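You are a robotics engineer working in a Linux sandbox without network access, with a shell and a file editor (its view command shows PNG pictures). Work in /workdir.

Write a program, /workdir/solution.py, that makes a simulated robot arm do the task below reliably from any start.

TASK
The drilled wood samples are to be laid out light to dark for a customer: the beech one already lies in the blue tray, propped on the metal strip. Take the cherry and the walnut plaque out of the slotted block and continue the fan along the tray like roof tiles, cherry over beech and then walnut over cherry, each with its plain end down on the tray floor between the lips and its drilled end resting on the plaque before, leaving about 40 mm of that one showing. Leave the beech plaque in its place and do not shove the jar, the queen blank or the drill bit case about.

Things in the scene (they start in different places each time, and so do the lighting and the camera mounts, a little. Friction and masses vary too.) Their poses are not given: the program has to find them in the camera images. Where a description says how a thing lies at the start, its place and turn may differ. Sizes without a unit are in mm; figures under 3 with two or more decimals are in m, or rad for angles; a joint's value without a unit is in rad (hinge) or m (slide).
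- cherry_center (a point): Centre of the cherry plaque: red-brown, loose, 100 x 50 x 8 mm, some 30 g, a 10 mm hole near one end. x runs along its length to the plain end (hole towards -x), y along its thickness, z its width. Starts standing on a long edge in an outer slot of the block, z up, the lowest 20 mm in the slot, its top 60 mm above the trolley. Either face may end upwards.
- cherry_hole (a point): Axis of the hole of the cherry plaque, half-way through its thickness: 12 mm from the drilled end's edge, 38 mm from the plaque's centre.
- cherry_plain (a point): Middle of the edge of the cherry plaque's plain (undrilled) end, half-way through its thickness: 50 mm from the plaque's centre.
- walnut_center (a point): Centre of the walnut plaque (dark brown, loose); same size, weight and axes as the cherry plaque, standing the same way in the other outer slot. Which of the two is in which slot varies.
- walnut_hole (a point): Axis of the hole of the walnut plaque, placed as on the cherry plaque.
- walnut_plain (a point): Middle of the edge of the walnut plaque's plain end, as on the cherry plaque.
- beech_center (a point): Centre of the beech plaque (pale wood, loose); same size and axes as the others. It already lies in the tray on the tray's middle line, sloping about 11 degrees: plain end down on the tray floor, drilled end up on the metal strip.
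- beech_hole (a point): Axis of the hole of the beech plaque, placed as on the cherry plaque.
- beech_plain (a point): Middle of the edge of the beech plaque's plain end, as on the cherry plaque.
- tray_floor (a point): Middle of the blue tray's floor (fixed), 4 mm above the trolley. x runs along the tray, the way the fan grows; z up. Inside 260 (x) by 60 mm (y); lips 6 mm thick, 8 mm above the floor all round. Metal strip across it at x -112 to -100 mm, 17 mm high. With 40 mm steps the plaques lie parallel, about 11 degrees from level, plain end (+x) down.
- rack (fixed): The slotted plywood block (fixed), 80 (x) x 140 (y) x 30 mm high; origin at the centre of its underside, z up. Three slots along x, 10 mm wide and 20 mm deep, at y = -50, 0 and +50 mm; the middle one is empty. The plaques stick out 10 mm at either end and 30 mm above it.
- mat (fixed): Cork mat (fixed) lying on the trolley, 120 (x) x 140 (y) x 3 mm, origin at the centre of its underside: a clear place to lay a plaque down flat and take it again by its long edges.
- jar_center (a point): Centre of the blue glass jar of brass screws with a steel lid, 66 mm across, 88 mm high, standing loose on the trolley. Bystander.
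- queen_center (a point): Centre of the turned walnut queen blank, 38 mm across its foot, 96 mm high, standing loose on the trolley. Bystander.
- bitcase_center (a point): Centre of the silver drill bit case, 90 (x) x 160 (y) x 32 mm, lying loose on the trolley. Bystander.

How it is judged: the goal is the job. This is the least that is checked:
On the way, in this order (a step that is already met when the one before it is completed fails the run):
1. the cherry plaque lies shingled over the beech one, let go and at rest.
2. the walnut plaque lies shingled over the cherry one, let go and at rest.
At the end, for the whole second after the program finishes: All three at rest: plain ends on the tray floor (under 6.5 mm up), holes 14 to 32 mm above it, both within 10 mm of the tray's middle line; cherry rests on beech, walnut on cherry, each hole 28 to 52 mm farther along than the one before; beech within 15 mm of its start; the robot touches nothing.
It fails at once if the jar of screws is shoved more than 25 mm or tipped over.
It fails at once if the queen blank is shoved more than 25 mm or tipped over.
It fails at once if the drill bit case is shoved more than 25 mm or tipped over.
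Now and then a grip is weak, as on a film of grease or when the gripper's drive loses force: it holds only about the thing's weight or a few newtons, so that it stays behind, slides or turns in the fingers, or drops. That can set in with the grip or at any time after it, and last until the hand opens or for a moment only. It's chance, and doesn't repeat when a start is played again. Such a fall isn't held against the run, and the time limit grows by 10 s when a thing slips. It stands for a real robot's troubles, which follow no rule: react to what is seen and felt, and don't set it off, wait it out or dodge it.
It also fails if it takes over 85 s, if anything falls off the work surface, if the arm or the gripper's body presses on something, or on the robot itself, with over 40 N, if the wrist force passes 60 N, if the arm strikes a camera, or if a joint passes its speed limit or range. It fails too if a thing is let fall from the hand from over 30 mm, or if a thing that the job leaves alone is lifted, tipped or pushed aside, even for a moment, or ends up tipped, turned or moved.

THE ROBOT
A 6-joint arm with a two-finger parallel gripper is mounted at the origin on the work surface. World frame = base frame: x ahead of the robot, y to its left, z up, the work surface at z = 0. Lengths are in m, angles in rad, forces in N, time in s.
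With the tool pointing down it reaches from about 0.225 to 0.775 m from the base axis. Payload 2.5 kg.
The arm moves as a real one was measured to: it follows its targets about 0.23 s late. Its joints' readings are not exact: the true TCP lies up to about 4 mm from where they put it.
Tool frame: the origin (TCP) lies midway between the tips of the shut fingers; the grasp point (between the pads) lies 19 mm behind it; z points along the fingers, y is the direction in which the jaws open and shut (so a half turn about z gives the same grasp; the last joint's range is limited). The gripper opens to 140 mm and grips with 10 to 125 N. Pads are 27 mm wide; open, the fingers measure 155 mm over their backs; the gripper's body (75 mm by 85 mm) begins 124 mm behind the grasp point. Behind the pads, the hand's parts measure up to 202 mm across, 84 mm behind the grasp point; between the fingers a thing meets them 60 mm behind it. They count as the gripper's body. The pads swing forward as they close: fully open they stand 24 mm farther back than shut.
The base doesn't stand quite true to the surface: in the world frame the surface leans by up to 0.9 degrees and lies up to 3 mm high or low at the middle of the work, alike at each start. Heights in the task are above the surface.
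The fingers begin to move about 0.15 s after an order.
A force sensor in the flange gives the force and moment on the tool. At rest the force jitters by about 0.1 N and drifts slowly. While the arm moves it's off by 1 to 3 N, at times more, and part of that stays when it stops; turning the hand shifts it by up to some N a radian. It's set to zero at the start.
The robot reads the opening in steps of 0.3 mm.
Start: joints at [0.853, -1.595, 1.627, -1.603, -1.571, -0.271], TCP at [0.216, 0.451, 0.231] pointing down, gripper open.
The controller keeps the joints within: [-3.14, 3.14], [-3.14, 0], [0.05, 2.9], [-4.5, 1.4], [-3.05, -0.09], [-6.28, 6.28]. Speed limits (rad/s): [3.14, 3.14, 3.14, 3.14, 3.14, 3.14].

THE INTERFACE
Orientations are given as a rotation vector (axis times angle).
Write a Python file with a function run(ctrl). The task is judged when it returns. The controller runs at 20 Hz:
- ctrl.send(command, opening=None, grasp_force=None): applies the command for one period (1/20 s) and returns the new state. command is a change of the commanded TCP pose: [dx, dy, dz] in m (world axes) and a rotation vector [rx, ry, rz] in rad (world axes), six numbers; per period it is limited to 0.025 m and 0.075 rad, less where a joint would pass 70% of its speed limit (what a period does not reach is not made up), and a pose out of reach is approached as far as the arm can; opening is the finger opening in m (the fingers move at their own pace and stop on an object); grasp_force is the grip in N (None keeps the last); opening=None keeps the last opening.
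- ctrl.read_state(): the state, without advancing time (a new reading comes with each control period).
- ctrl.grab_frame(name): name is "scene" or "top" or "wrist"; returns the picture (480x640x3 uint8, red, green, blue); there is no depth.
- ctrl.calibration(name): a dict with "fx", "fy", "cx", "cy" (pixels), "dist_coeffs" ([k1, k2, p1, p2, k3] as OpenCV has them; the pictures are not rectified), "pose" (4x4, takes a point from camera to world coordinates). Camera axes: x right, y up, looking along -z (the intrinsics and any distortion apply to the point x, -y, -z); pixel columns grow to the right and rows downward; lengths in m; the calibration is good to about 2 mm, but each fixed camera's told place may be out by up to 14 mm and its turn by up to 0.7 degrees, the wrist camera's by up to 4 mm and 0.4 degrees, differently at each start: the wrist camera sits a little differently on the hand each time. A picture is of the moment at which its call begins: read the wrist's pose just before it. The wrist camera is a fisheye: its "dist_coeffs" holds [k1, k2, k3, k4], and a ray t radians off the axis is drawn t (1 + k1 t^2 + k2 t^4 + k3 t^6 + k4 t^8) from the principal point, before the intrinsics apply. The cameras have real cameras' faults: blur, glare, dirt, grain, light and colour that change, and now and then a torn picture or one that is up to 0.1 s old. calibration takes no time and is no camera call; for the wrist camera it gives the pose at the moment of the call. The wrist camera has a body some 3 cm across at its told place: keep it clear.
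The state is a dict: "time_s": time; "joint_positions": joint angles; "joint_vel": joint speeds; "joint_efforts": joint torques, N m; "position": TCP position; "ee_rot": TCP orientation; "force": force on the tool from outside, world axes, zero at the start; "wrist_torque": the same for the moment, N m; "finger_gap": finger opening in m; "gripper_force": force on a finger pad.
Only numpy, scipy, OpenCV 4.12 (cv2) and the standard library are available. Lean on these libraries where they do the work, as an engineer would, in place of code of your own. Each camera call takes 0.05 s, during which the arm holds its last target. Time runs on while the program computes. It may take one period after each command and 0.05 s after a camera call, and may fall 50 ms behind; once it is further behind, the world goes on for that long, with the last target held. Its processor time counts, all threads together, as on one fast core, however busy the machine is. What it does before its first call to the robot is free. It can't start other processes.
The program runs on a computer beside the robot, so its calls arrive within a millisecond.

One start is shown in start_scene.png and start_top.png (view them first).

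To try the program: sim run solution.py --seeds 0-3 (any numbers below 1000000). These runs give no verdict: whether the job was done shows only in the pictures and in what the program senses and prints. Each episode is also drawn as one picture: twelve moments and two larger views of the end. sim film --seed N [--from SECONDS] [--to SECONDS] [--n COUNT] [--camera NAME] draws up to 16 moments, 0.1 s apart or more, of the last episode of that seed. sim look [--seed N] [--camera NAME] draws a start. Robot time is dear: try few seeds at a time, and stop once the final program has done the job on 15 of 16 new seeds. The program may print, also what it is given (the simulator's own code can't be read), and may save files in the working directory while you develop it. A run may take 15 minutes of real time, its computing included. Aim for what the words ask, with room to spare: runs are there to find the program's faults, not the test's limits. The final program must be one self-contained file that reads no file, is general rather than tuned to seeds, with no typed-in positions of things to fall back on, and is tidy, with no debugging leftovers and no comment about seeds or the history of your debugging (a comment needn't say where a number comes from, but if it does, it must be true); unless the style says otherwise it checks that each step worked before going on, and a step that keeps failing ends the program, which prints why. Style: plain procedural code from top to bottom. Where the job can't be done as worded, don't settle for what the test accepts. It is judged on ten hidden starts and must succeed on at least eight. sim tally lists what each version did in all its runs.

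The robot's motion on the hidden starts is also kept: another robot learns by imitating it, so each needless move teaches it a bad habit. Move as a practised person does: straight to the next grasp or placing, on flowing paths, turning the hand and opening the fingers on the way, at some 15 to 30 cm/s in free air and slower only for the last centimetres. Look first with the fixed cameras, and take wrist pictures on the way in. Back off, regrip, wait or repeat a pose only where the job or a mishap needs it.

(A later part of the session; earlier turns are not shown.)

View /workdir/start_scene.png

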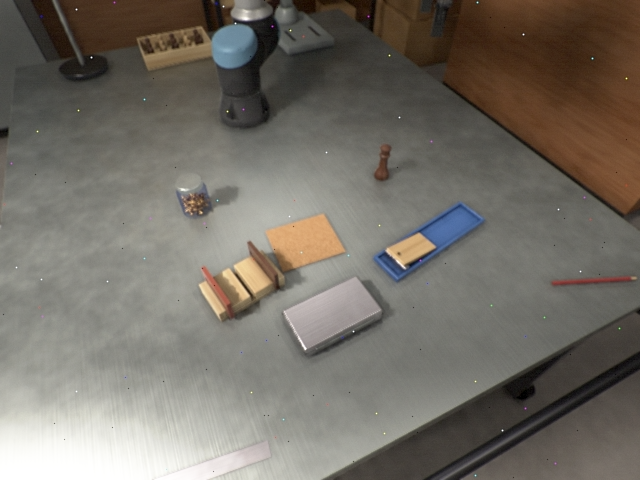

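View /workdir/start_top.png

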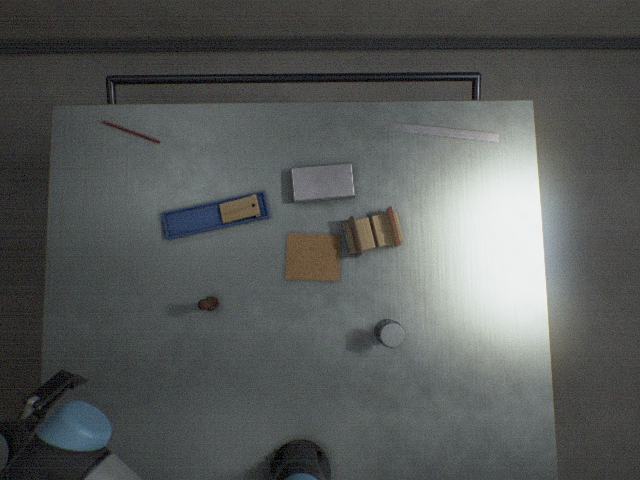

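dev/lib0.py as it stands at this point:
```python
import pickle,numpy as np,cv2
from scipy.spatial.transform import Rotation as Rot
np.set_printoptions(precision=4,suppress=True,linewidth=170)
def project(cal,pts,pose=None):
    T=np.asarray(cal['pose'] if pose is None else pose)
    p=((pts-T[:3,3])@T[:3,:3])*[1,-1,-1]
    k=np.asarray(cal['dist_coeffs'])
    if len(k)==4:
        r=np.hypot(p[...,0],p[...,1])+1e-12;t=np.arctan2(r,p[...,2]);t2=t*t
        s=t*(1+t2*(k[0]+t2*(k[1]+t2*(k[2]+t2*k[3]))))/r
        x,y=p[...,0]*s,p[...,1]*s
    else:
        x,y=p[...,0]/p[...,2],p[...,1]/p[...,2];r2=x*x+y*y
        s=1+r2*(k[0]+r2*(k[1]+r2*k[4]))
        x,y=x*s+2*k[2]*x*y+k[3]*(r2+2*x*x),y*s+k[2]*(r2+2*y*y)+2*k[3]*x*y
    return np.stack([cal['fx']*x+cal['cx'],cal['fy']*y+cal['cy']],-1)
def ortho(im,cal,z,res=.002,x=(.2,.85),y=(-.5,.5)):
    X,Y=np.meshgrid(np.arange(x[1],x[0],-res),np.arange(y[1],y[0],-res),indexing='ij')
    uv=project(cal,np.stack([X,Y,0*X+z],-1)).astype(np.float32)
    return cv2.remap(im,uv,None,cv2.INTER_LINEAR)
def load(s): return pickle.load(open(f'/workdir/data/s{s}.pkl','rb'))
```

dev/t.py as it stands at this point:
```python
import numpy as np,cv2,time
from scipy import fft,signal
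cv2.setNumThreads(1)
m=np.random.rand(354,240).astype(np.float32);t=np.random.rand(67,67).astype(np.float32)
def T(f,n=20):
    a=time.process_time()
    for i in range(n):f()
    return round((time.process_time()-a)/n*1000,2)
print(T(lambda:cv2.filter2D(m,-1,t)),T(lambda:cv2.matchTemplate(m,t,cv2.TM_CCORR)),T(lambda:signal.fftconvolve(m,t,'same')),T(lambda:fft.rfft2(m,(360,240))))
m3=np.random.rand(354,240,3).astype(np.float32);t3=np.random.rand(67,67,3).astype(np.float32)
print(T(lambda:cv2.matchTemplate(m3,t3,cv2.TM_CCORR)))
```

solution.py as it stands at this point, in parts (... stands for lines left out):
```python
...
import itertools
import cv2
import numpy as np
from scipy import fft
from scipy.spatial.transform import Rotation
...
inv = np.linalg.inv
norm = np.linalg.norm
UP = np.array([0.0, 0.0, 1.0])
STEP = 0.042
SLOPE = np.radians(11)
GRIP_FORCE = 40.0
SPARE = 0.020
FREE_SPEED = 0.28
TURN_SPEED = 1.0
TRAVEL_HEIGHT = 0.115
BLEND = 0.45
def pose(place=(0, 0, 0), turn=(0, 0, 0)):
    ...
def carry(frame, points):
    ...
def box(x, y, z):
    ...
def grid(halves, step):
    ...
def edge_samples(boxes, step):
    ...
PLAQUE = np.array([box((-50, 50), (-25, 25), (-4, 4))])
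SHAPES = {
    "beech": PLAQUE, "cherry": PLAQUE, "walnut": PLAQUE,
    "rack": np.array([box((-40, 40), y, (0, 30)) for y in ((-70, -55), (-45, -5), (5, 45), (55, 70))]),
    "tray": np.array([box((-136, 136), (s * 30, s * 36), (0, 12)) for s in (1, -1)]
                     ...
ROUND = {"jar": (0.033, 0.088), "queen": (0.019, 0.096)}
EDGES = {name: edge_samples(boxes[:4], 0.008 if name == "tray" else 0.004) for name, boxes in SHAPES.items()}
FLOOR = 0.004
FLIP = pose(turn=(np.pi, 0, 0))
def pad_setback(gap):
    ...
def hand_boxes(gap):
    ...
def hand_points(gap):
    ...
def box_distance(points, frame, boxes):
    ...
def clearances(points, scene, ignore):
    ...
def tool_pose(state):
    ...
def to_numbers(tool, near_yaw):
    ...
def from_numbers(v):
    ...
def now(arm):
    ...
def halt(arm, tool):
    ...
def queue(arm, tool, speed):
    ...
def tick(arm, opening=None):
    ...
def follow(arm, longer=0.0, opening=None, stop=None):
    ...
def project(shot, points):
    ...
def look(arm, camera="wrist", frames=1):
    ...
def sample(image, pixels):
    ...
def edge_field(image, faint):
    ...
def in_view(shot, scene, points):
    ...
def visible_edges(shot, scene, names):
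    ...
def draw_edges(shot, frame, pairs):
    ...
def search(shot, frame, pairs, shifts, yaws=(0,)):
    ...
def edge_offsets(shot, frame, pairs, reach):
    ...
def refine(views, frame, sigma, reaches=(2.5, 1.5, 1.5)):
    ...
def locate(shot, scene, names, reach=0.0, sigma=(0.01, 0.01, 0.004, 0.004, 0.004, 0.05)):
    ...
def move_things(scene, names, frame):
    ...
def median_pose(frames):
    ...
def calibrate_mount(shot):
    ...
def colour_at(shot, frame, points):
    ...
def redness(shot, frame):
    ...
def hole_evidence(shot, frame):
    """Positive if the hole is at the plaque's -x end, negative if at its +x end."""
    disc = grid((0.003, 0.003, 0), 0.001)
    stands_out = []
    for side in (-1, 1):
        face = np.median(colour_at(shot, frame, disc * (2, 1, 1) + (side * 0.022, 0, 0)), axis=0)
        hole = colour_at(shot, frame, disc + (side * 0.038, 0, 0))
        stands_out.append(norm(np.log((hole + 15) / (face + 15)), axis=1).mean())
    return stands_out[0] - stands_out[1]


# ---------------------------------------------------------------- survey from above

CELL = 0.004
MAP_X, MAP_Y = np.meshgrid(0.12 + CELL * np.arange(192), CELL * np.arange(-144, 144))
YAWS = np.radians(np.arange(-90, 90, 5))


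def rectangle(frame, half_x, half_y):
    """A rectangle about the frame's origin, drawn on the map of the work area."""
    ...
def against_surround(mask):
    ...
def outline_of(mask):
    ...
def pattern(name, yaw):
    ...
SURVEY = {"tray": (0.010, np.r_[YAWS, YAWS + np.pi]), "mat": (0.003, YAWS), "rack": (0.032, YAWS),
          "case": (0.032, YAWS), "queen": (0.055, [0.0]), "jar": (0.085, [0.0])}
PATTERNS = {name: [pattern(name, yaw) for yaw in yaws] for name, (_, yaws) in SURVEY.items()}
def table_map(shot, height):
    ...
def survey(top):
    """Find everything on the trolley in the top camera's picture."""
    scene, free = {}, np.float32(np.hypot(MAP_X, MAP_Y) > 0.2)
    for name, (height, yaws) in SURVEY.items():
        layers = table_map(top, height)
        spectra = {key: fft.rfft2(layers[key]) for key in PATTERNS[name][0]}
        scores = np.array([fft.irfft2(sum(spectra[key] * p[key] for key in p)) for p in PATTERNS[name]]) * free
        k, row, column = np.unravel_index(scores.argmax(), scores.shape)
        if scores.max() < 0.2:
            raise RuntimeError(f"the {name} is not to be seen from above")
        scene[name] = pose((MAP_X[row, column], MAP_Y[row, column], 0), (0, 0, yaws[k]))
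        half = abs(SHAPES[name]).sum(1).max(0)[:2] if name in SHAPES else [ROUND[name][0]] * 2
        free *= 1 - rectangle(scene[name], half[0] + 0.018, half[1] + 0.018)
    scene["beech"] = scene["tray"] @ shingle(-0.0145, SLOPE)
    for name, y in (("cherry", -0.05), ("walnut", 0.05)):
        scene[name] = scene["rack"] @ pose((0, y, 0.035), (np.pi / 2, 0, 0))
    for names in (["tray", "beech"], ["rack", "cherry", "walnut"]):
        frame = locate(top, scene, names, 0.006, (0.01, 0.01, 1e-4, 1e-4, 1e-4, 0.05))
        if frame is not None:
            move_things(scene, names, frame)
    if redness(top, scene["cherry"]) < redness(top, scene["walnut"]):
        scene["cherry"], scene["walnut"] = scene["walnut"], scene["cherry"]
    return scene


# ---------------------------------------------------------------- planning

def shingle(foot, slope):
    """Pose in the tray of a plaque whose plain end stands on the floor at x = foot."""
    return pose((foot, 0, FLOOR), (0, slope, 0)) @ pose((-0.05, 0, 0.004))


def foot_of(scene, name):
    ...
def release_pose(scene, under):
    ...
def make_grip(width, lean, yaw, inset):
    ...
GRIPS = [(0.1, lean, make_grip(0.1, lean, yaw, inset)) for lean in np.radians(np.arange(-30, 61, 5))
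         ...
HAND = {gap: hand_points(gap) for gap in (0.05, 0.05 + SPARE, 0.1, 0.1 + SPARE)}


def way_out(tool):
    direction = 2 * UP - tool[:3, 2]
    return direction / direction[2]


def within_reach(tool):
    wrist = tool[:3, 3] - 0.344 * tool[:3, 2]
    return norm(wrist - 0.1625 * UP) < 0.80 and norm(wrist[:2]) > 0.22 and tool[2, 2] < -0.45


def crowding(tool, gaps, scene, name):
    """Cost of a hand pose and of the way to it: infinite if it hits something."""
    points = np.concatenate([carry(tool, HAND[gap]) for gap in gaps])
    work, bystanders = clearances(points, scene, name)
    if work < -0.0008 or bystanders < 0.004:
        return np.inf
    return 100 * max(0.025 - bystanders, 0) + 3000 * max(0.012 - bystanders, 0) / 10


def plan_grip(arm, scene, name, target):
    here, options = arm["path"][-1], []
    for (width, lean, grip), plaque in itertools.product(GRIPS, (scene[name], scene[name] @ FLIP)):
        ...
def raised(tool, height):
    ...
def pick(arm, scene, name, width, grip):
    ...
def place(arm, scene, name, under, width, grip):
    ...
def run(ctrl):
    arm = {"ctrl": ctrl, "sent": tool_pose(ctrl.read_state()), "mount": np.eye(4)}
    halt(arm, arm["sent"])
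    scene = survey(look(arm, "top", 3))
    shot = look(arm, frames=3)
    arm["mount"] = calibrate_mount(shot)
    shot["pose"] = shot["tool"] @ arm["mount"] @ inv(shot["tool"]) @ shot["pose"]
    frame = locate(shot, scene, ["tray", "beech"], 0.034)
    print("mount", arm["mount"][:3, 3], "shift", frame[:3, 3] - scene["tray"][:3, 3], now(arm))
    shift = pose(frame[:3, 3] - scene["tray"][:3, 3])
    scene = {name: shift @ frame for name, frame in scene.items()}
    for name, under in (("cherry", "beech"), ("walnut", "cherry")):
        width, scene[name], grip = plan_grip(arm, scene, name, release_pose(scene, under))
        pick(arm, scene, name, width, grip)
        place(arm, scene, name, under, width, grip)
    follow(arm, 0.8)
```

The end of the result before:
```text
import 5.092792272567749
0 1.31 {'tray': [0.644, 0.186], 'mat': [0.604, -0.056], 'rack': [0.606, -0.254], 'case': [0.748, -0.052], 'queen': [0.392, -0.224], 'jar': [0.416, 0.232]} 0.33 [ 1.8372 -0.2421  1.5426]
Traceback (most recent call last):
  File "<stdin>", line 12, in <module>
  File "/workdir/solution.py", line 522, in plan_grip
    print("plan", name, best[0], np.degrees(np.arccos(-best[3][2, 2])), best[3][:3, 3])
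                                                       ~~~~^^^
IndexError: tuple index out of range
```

```bash
cd /workdir; cat > dev/t.py <<'E'
import sys,time;sys.path.insert(0,'dev');sys.path.insert(0,'.')
import solution as S
from lib0 import load,np
d=load(0);mk=lambda n:dict(d[n+'_cal'],image=np.float32(np.median(d[n],0)),tool=S.tool_pose(d['state']),gap=.1399)
import cProfile
cProfile.run("sc=S.survey(mk('top'))",'/tmp/p');import pstats;pstats.Stats('/tmp/p').sort_stats('tottime').print_stats(8)
tg=S.release_pose(sc,'beech')
for w,l,g in S.GRIPS[56:68:2]:
  for P in (sc['cherry'],sc['cherry']@S.FLIP):
    print(round(np.degrees(l)),g[:3,3],(P@g)[:3,2],S.within_reach(P@g),S.within_reach(tg@g),S.clearances(S.carry(P@g,S.HAND[.1]),sc,'cherry'),S.clearances(S.carry(tg@g,S.HAND[.1]),sc,'cherry'))
E
python3 dev/t.py
```

```text
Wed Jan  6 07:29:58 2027    /tmp/p

         15591 function calls in 1.431 seconds

   Ordered by: internal time
   List reduced from 207 to 8 due to restriction <8>

   ncalls  tottime  percall  cumtime  percall filename:lineno(function)
      182    0.357    0.002    0.357    0.002 {built-in method scipy.fft._pocketfft.pypocketfft.c2r}
      605    0.316    0.001    0.316    0.001 {built-in method numpy.array}
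        1    0.304    0.304    1.285    1.285 /workdir/solution.py:429(survey)
      158    0.119    0.001    0.119    0.001 {method 'reduce' of 'numpy.ufunc' objects}
       26    0.049    0.002    0.054    0.002 /workdir/solution.py:187(project)
        5    0.037    0.007    0.037    0.007 {method 'partition' of 'numpy.ndarray' objects}
      510    0.029    0.000    0.029    0.000 /workdir/solution.py:435(<genexpr>)
       36    0.024    0.001    0.024    0.001 {remap}


40 [-0.     -0.0162 -0.0035] [-0.0772  0.7621 -0.6428] False True (np.float64(0.00999999999999971), np.float64(0.1614857684477553)) (np.float64(-0.0016232971045357773), np.float64(0.07980860194301427))
40 [-0.     -0.0162 -0.0035] [ 0.0772 -0.7621  0.6428] False True (np.float64(-0.23136244738037443), np.float64(0.0582305860735611)) (np.float64(-0.0016232971045357773), np.float64(0.07980860194301427))
40 [ 0.     -0.0162 -0.0035] [-0.0772  0.7621 -0.6428] False True (np.float64(0.00999999999999971), np.float64(0.1614857684477553)) (np.float64(-0.0016232971045357617), np.float64(0.01899395025082127))
40 [ 0.     -0.0162 -0.0035] [ 0.0772 -0.7621  0.6428] False True (np.float64(-0.23136244738037443), np.float64(0.05823058607356116)) (np.float64(-0.0016232971045357617), np.float64(0.01899395025082127))
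45 [-0.     -0.0171 -0.002 ] [-0.0713  0.7035 -0.7071] False True (np.float64(0.009999999999999822), np.float64(0.16148576877098947)) (np.float64(-0.0016232971045357786), np.float64(0.0639389075948539))
45 [-0.     -0.0171 -0.002 ] [ 0.0713 -0.7035  0.7071] False True (np.float64(-0.25194587098976035), np.float64(0.06818910760628506)) (np.float64(-0.0016232971045357786), np.float64(0.0639389075948539))
45 [ 0.     -0.0171 -0.002 ] [-0.0713  0.7035 -0.7071] False True (np.float64(0.009999999999999822), np.float64(0.16148576877098947)) (np.float64(-0.001623297104535763), np.float64(0.0009819670275289043))
45 [ 0.     -0.0171 -0.002 ] [ 0.0713 -0.7035  0.7071] False True (np.float64(-0.2519458709897603), np.float64(0.06818910760628508)) (np.float64(-0.001623297104535763), np.float64(0.0009819670275289043))
50 [-0.     -0.0179 -0.0005] [-0.0648  0.6395 -0.766 ] False True (np.float64(0.009999999999999933), np.float64(0.16148576909422377)) (np.float64(-0.0016232971045357747), np.float64(0.044212177845934425))
50 [-0.     -0.0179 -0.0005] [ 0.0648 -0.6395  0.766 ] False True (np.float64(-0.2703454622664962), np.float64(0.07758718667701653)) (np.float64(-0.0016232971045357747), np.float64(0.044212177845934425))
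50 [ 0.     -0.0179 -0.0005] [-0.0648  0.6395 -0.766 ] False True (np.float64(0.009999999999999933), np.float64(0.16148576909422377)) (np.float64(-0.0016232971045357608), np.float64(0.0))
50 [ 0.     -0.0179 -0.0005] [ 0.0648 -0.6395  0.766 ] False True (np.float64(-0.2703454622664962), np.float64(0.07758718667701653)) (np.float64(-0.0016232971045357608), np.float64(0.0))
```

```bash
cd /workdir; python3 - <<'E'
s=open('solution.py').read()
a=s.index('def within_reach');b=s.index('def crowding')
s=s[:a]+'''def within_reach(tool):
    """Whether the elbow stays bent and the wrist away from its singular pose."""
    wrist = tool[:3, 3] - 0.344 * tool[:3, 2]
    if norm(wrist[:2]) < 0.22 or tool[2, 2] > -0.45:
        return False
    heading = np.arctan2(wrist[1], wrist[0]) - np.arcsin(0.1333 / norm(wrist[:2]))
    side = np.array([-np.sin(heading), np.cos(heading), 0])
    ahead = np.cross(tool[:3, 2], side)
    return 0.25 < norm(wrist - 0.1333 * side - 0.0997 * ahead / norm(ahead) - 0.1625 * UP) < 0.785


'''+s[b:]
s=s.replace('''        scores = np.array([fft.irfft2(sum(spectra[key] * p[key] for key in p)) for p in PATTERNS[name]]) * free
        k, row, column = np.unravel_index(scores.argmax(), scores.shape)
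        if scores.max() < 0.2:''','''        peaks = [cv2.minMaxLoc(fft.irfft2(sum(spectra[key] * p[key] for key in p)) * free) for p in PATTERNS[name]]
        k = np.argmax([peak[1] for peak in peaks])
        _, score, _, (column, row) = peaks[k]
        if score < 0.2:''')
open('solution.py','w').write(s)
E
cat > dev/t.py <<'E'
import sys,time;sys.path.insert(0,'dev');sys.path.insert(0,'.')
import solution as S
from lib0 import load,np
for s in range(12):
    d=load(s);mk=lambda n:dict(d[n+'_cal'],image=np.float32(np.median(d[n],0)),tool=S.tool_pose(d['state']),gap=.1399)
    top=mk('top');t=time.process_time();sc=S.survey(top);t1=time.process_time()-t
    print(s,round(t1,2),{k:v[:2,3].round(3).tolist() for k,v in sc.items() if k in('tray','rack','jar','queen','case','mat')},round(S.redness(top,sc['cherry'])-S.redness(top,sc['walnut']),2),S.calibrate_mount(mk('wrist'))[:3,3]*1000)
    arm={'path':[S.to_numbers(S.tool_pose(d['state']),0)]}
    for n in('cherry','walnut'):
        t=time.process_time();S.plan_grip(arm,sc,n,S.release_pose(sc,'beech'));print(round(time.process_time()-t,2))
E
python3 dev/t.py
```

```text
0 0.66 {'tray': [0.644, 0.186], 'mat': [0.604, -0.056], 'rack': [0.606, -0.254], 'case': [0.748, -0.052], 'queen': [0.392, -0.224], 'jar': [0.416, 0.232]} 0.33 [ 1.8372 -0.2421  1.5426]
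plan cherry 0.9852938932691004 54.99999999999999 [-0.     -0.0185  0.0009]
0.16
plan walnut 0.9852938932691004 54.99999999999999 [-0.     -0.0185  0.0009]
0.16
1 0.39 {'tray': [0.538, 0.313], 'mat': [0.54, -0.04], 'rack': [0.56, -0.273], 'case': [0.712, -0.048], 'queen': [0.396, 0.248], 'jar': [0.44, -0.192]} 0.35 [ 0.486   3.2403 -0.5241]
plan cherry 1.1712559074671627 40.00000000000001 [-0.     -0.0162 -0.0035]
0.34
plan walnut 1.1712559074671627 40.00000000000001 [-0.     -0.0162 -0.0035]
0.12
2 0.43 {'tray': [0.613, 0.217], 'mat': [0.508, -0.08], 'rack': [0.612, -0.265], 'case': [0.772, -0.004], 'queen': [0.376, -0.256], 'jar': [0.396, 0.14]} 0.36 [ 2.4735  0.1537 -0.8926]
plan cherry 1.0351815494780208 54.99999999999999 [-0.     -0.0185  0.0009]
0.24
plan walnut 1.0351815494780208 54.99999999999999 [-0.     -0.0185  0.0009]
0.17
3 0.43 {'tray': [0.598, 0.251], 'mat': [0.608, -0.08], 'rack': [0.57, -0.236], 'case': [0.72, -0.016], 'queen': [0.452, -0.28], 'jar': [0.312, 0.192]} 0.31 [-0.9397  0.9359  1.4747]
plan cherry 1.067099292572778 59.99999999999999 [-0.     -0.0191  0.0023]
0.29
plan walnut 1.5915614558717908 35.0 [-0.     -0.0156 -0.003 ]
0.17
4 0.41 {'tray': [0.596, 0.259], 'mat': [0.528, 0.02], 'rack': [0.559, -0.279], 'case': [0.728, -0.052], 'queen': [0.252, 0.56], 'jar': [0.42, 0.212]} 0.25 [-1.8705  0.6173 -2.3519]
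plan cherry 1.0828586702409446 45.0 [-0.     -0.0171 -0.002 ]
0.26
plan walnut 1.0828586702409446 45.0 [-0.     -0.0171 -0.002 ]
0.17
5 0.42 {'tray': [0.65, 0.231], 'mat': [0.512, -0.02], 'rack': [0.508, -0.286], 'case': [0.756, -0.056], 'queen': [0.392, -0.208], 'jar': [0.432, 0.184]} 0.34 [-2.7685 -0.276  -1.7238]
plan cherry 1.0387894606990642 54.99999999999999 [-0.     -0.0185  0.0009]
0.22
plan walnut 1.0387894606990642 54.99999999999999 [-0.     -0.0185  0.0009]
0.17
6 0.25 {'tray': [0.58, 0.157], 'mat': [0.596, -0.112], 'rack': [0.545, -0.289], 'case': [0.736, -0.028], 'queen': [0.452, -0.22], 'jar': [0.464, 0.248]} 0.29 [-0.6915 -0.49    2.183 ]
plan cherry 1.4339173376894805 29.999999999999993 [-0.     -0.0145 -0.0045]
0.21
plan walnut 3.258744913961557 35.0 [-0.     -0.0156 -0.003 ]
0.23
7 0.41 {'tray': [0.625, 0.202], 'mat': [0.532, -0.024], 'rack': [0.56, -0.198], 'case': [0.736, -0.096], 'queen': [0.432, 0.236], 'jar': [0.404, -0.228]} 0.27 [-0.9397  1.717   0.4083]
plan cherry 0.9925094527296432 50.0 [-0.     -0.0179 -0.0005]
0.22
plan walnut 0.9925094527296432 50.0 [-0.     -0.0179 -0.0005]
0.19
8 0.37 {'tray': [0.584, 0.26], 'mat': [0.512, -0.076], 'rack': [0.593, -0.245], 'case': [0.728, -0.068], 'queen': [0.42, 0.22], 'jar': [0.4, -0.216]} 0.29 [0.0433 1.9235 0.191 ]
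plan cherry 1.0875045584438474 45.0 [-0.     -0.0171 -0.002 ]
0.3
plan walnut 1.0875045584438474 45.0 [-0.     -0.0171 -0.002 ]
0.14
9 0.42 {'tray': [0.588, 0.256], 'mat': [0.476, -0.096], 'rack': [0.608, -0.217], 'case': [0.768, -0.004], 'queen': [0.408, 0.184], 'jar': [0.448, -0.212]} 0.28 [-1.2998 -1.0941  0.0928]
plan cherry 0.9986253185337024 50.0 [-0.     -0.0179 -0.0005]
0.21
plan walnut 0.9986253185337024 50.0 [-0.     -0.0179 -0.0005]
0.19
10 0.3 {'tray': [0.652, 0.272], 'mat': [0.532, -0.012], 'rack': [0.55, -0.321], 'case': [0.772, -0.036], 'queen': [0.24, 0.56], 'jar': [0.384, -0.224]} 0.32 [ 1.1118  3.2493 -3.0369]
plan cherry 0.9772118440202034 54.99999999999999 [-0.     -0.0185  0.0009]
0.1
plan walnut 0.9772118440202034 54.99999999999999 [-0.     -0.0185  0.0009]
0.16
11 0.22 {'tray': [0.58, 0.193], 'mat': [0.604, -0.04], 'rack': [0.531, -0.186], 'case': [0.716, -0.028], 'queen': [0.364, -0.232], 'jar': [0.412, 0.248]} 0.27 [ 2.0421 -0.7541 -1.6089]
plan cherry 1.1674284552836809 40.00000000000001 [-0.     -0.0162 -0.0035]
0.16
plan walnut 1.1674284552836809 40.00000000000001 [-0.     -0.0162 -0.0035]
0.17
```

```bash
cd /workdir; python3 - <<'E'
s=open('solution.py').read()
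a=s.index('CELL = 0.004');b=s.index('# ---------------------------------------------------------------- planning')
s=s[:a]+'''CELL = 0.003
MAP_X, MAP_Y = np.meshgrid(0.21 + CELL * np.arange(216), CELL * np.arange(-160, 160))
YAWS = np.radians(np.arange(-90, 90, 6))


def rectangle(frame, half_x, half_y):
    """A rectangle about the frame's origin, drawn on the map of the work area."""
    x, y = MAP_X - frame[0, 3], MAP_Y - frame[1, 3]
    along, across = frame[0, 0] * x + frame[1, 0] * y, frame[0, 1] * x + frame[1, 1] * y
    return np.float32(np.clip(0.5 + np.minimum(half_x - abs(along), half_y - abs(across)) / CELL, 0, 1))


def disc(frame, radius):
    return np.float32(np.clip(0.5 + (radius - np.hypot(MAP_X - frame[0, 3], MAP_Y - frame[1, 3])) / CELL, 0, 1))


def against_surround(mask):
    ring = cv2.dilate(mask, np.ones((9, 9))) - mask
    return mask / mask.sum() - ring / ring.sum()


def outline_of(mask):
    mask = cv2.GaussianBlur(mask, (0, 0), 0.7)
    slope = cv2.Sobel(mask, -1, 1, 0) + 1j * cv2.Sobel(mask, -1, 0, 1)
    doubled = slope ** 2 / np.sum(abs(slope) ** 2)
    return {"cos": doubled.real, "sin": doubled.imag}


def pattern(name, yaw):
    """What a thing looks like from above, as the spectra of weights for the layers of table_map."""
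    at = pose((MAP_X[0, MAP_X.shape[1] // 2], 0, 0), (0, 0, yaw))
    if name == "tray":
        whole = rectangle(at, 0.136, 0.036)
        layers = {"warm": (2 * rectangle(at @ pose((-0.062, 0, 0)), 0.049, 0.025) - whole) / whole.sum()}
    elif name == "mat":
        patch = against_surround(rectangle(at, 0.06, 0.07))
        layers = {"warm": patch, "busy": -0.7 * patch}
    elif name == "rack":
        blocks = sum(rectangle(at @ pose(centre), *half[:2]) for centre, half in SHAPES["rack"])
        layers = {"warm": against_surround(rectangle(at, 0.04, 0.07)), **outline_of(blocks)}
    elif name == "case":
        layers = outline_of(rectangle(at, 0.045, 0.08))
    elif name == "queen":
        patch = against_surround(disc(at, 0.017))
        layers = {"warm": patch, "light": -0.5 * patch}
    else:
        layers = outline_of(disc(at, 0.031))
    return {key: fft.rfft2(fft.ifftshift(layer)).conj() for key, layer in layers.items()}


SURVEY = {"tray": (0.010, np.r_[YAWS, YAWS + np.pi]), "mat": (0.003, YAWS), "rack": (0.032, YAWS),
          "case": (0.032, YAWS), "queen": (0.055, [0.0]), "jar": (0.080, [0.0])}
PATTERNS = {name: [pattern(name, yaw) for yaw in yaws] for name, (_, yaws) in SURVEY.items()}


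def table_map(shot, height):
    """The picture laid out flat at the given height, as layers measured against the bare trolley."""
    flat = sample(shot["image"], project(shot, np.dstack([MAP_X, MAP_Y, np.full_like(MAP_X, height)])))
    bare = cv2.medianBlur(np.uint8(cv2.resize(flat, None, fx=0.25, fy=0.25, interpolation=cv2.INTER_AREA)), 25)
    tint = np.log((flat + 10) / (np.float32(cv2.resize(bare, flat.shape[1::-1])) + 10))
    cos, sin = cv2.split(edge_field(flat, 0.05))
    return {"warm": np.tanh((tint[..., 0] - tint[..., 2]) / 0.4), "light": tint.mean(2),
            "cos": cos, "sin": sin, "busy": np.hypot(cos, sin)}


def screw_heap(side):
    """Where the scene camera sees the jumble of edges that the jar's screws make, give or take its error."""
    layers = table_map(side, 0.02)
    cos, sin, busy = (cv2.GaussianBlur(layers[key], (0, 0), 2.0) for key in ("cos", "sin", "busy"))
    jumble = cv2.GaussianBlur(busy - np.hypot(cos, sin), (0, 0), 4.0)
    return cv2.dilate(jumble, cv2.getStructuringElement(cv2.MORPH_ELLIPSE, (21, 21)))


def survey(top, side):
    """Find everything on the trolley in the fixed cameras' pictures."""
    scene, free = {}, np.zeros(MAP_X.shape, np.float32)
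    free[12:-12, 12:-12] = 1
    for name, (height, yaws) in SURVEY.items():
        layers = table_map(top, height)
        spectra = {key: fft.rfft2(layers[key]) for key in PATTERNS[name][0]}
        hint = screw_heap(side) if name == "jar" else 0
        peaks = [cv2.minMaxLoc((fft.irfft2(sum(spectra[key] * p[key] for key in p)) + hint) * free)
                 for p in PATTERNS[name]]
        k = np.argmax([peak[1] for peak in peaks])
        _, score, _, (column, row) = peaks[k]
        if score < 0.2:
            raise RuntimeError(f"the {name} is not to be seen from above")
        scene[name] = pose((MAP_X[row, column], MAP_Y[row, column], 0), (0, 0, yaws[k]))
        half = abs(SHAPES[name]).sum(1).max(0)[:2] if name in SHAPES else [ROUND[name][0]] * 2
        free *= 1 - rectangle(scene[name], half[0] + 0.018, half[1] + 0.018)
'''+s[s.index('    scene["beech"] = scene["tray"] @ shingle'):]
s=s.replace('survey(look(arm, "top", 3))','survey(look(arm, "top", 3), look(arm, "scene"))').replace('''    disc = grid((0.003, 0.003, 0), 0.001)''','''    spot = grid((0.003, 0.003, 0), 0.001)''').replace('frame, disc *','frame, spot *').replace('frame, disc +','frame, spot +')
open('solution.py','w').write(s)
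E
cat > dev/margins.py <<'E'
import sys,time,glob,pickle;sys.path.insert(0,'dev');sys.path.insert(0,'.')
import solution as S,cv2
from lib0 import load,np
mm=cv2.minMaxLoc;maps=[]
class C:
    def __getattr__(s,k): return getattr(cv2,k)
    def minMaxLoc(s,m): maps.append(m);return mm(m)
S.cv2=C()
def starts():
    for s in range(12):
        d=load(s);yield s,[dict(d[n+'_cal'],image=np.float32(np.median(d[n][:k],0)),tool=S.tool_pose(d['state']),gap=.1399) for n,k in(('top',3),('scene',1))]
    for f in sorted(glob.glob('data/run*.pkl')):
        if int(f[8:-4])<12: continue
        fr=pickle.load(open(f,'rb'))[1];out=[]
        for n,k in(('top',3),('scene',1)):
            x=[a for a in fr if a[0]==n][:k];out.append(dict(x[0][2],image=np.float32(np.median([a[3] for a in x],0)),tool=S.tool_pose(x[0][1]),gap=.1399))
        yield f[8:-4],out
if __name__=='__main__':
  for s,(top,side) in starts():
    maps.clear();t=time.process_time();sc=S.survey(top,side);t1=time.process_time()-t;i=0;o=[]
    for n,(h,y) in S.SURVEY.items():
        m=np.max(maps[i:i+len(y)],0);i+=len(y);o.append(f"{n} {m.max():.2f}/{(m*(1-S.disc(sc[n],.04 if n!='tray' else .1))).max():.2f}")
    print(s,round(t1,2),*o,{k:sc[k][:2,3].round(3).tolist() for k in('jar','queen')},round(S.redness(top,sc['cherry'])-S.redness(top,sc['walnut']),2))
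E
python3 dev/margins.py
```

```text
0 2.2 tray 0.64/0.47 mat 0.83/0.47 rack 1.26/0.78 case 0.85/0.39 queen 1.04/0.15 jar 0.94/0.57 {'jar': [0.414, 0.234], 'queen': [0.393, -0.222]} 0.33
1 0.31 tray 0.77/0.47 mat 1.11/0.49 rack 1.27/0.75 case 0.76/0.35 queen 0.70/0.31 jar 1.09/0.60 {'jar': [0.447, -0.186], 'queen': [0.396, 0.249]} 0.35
2 0.29 tray 0.65/0.38 mat 1.05/0.47 rack 1.25/0.80 case 0.81/0.38 queen 0.79/0.23 jar 0.93/0.63 {'jar': [0.417, 0.216], 'queen': [0.378, -0.252]} 0.36
3 0.29 tray 0.44/0.27 mat 1.03/0.51 rack 1.28/0.84 case 0.76/0.34 queen 0.69/0.23 jar 0.94/0.60 {'jar': [0.369, 0.234], 'queen': [0.453, -0.279]} 0.31
4 0.29 tray 0.77/0.47 mat 1.03/0.57 rack 1.35/0.72 case 0.81/0.39 queen 0.59/0.32 jar 1.05/0.58 {'jar': [0.426, -0.249], 'queen': [0.42, 0.231]} 0.25
5 0.31 tray 0.70/0.41 mat 1.05/0.46 rack 1.27/0.83 case 0.75/0.37 queen 0.87/0.19 jar 0.86/0.82 {'jar': [0.417, 0.228], 'queen': [0.39, -0.21]} 0.34
6 0.3 tray 0.73/0.46 mat 1.01/0.51 rack 1.29/0.68 case 0.80/0.37 queen 0.85/0.31 jar 0.97/0.74 {'jar': [0.402, 0.24], 'queen': [0.45, -0.219]} 0.29
7 0.32 tray 0.75/0.47 mat 1.09/0.55 rack 1.39/0.74 case 0.75/0.35 queen 0.99/0.27 jar 1.14/0.73 {'jar': [0.402, -0.216], 'queen': [0.435, 0.237]} 0.27
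8 0.31 tray 0.75/0.46 mat 1.09/0.48 rack 1.25/0.78 case 0.81/0.46 queen 0.88/0.27 jar 0.98/0.71 {'jar': [0.357, -0.261], 'queen': [0.42, 0.219]} 0.29
9 0.28 tray 0.69/0.43 mat 1.04/0.48 rack 1.29/0.78 case 0.77/0.37 queen 0.78/0.14 jar 1.13/0.61 {'jar': [0.447, -0.216], 'queen': [0.408, 0.186]} 0.28
10 0.3 tray 0.79/0.48 mat 1.14/0.50 rack 1.27/0.84 case 0.86/0.39 queen 0.83/0.30 jar 0.87/0.53 {'jar': [0.42, 0.282], 'queen': [0.384, -0.234]} 0.32
11 0.29 tray 0.70/0.44 mat 0.97/0.51 rack 1.12/0.57 case 0.71/0.37 queen 0.35/0.24 jar 1.13/0.71 {'jar': [0.411, 0.249], 'queen': [0.363, -0.231]} 0.27
```

```bash
cd /workdir; cat > dev/t.py <<'E'
from margins import *
rows=[]
for s,(top,side) in starts():
    sc=S.survey(top,side);c=sc['jar'][:3,3];a=np.arange(-.08,.08,.0005);X,Y=np.meshgrid(a+c[0],a+c[1])
    im=S.sample(top['image'],S.project(top,np.dstack([X,Y,0*X+.088])));im=np.uint8(np.clip(im*120/im.mean(),0,255))
    cv2.circle(im,(160,160),66,(0,255,0));rows.append(im)
cv2.imwrite('m.png',np.vstack([np.hstack(rows[i:i+4]) for i in(0,4,8)])[...,::-1])
E
python3 dev/t.py
```

View /workdir/m.png

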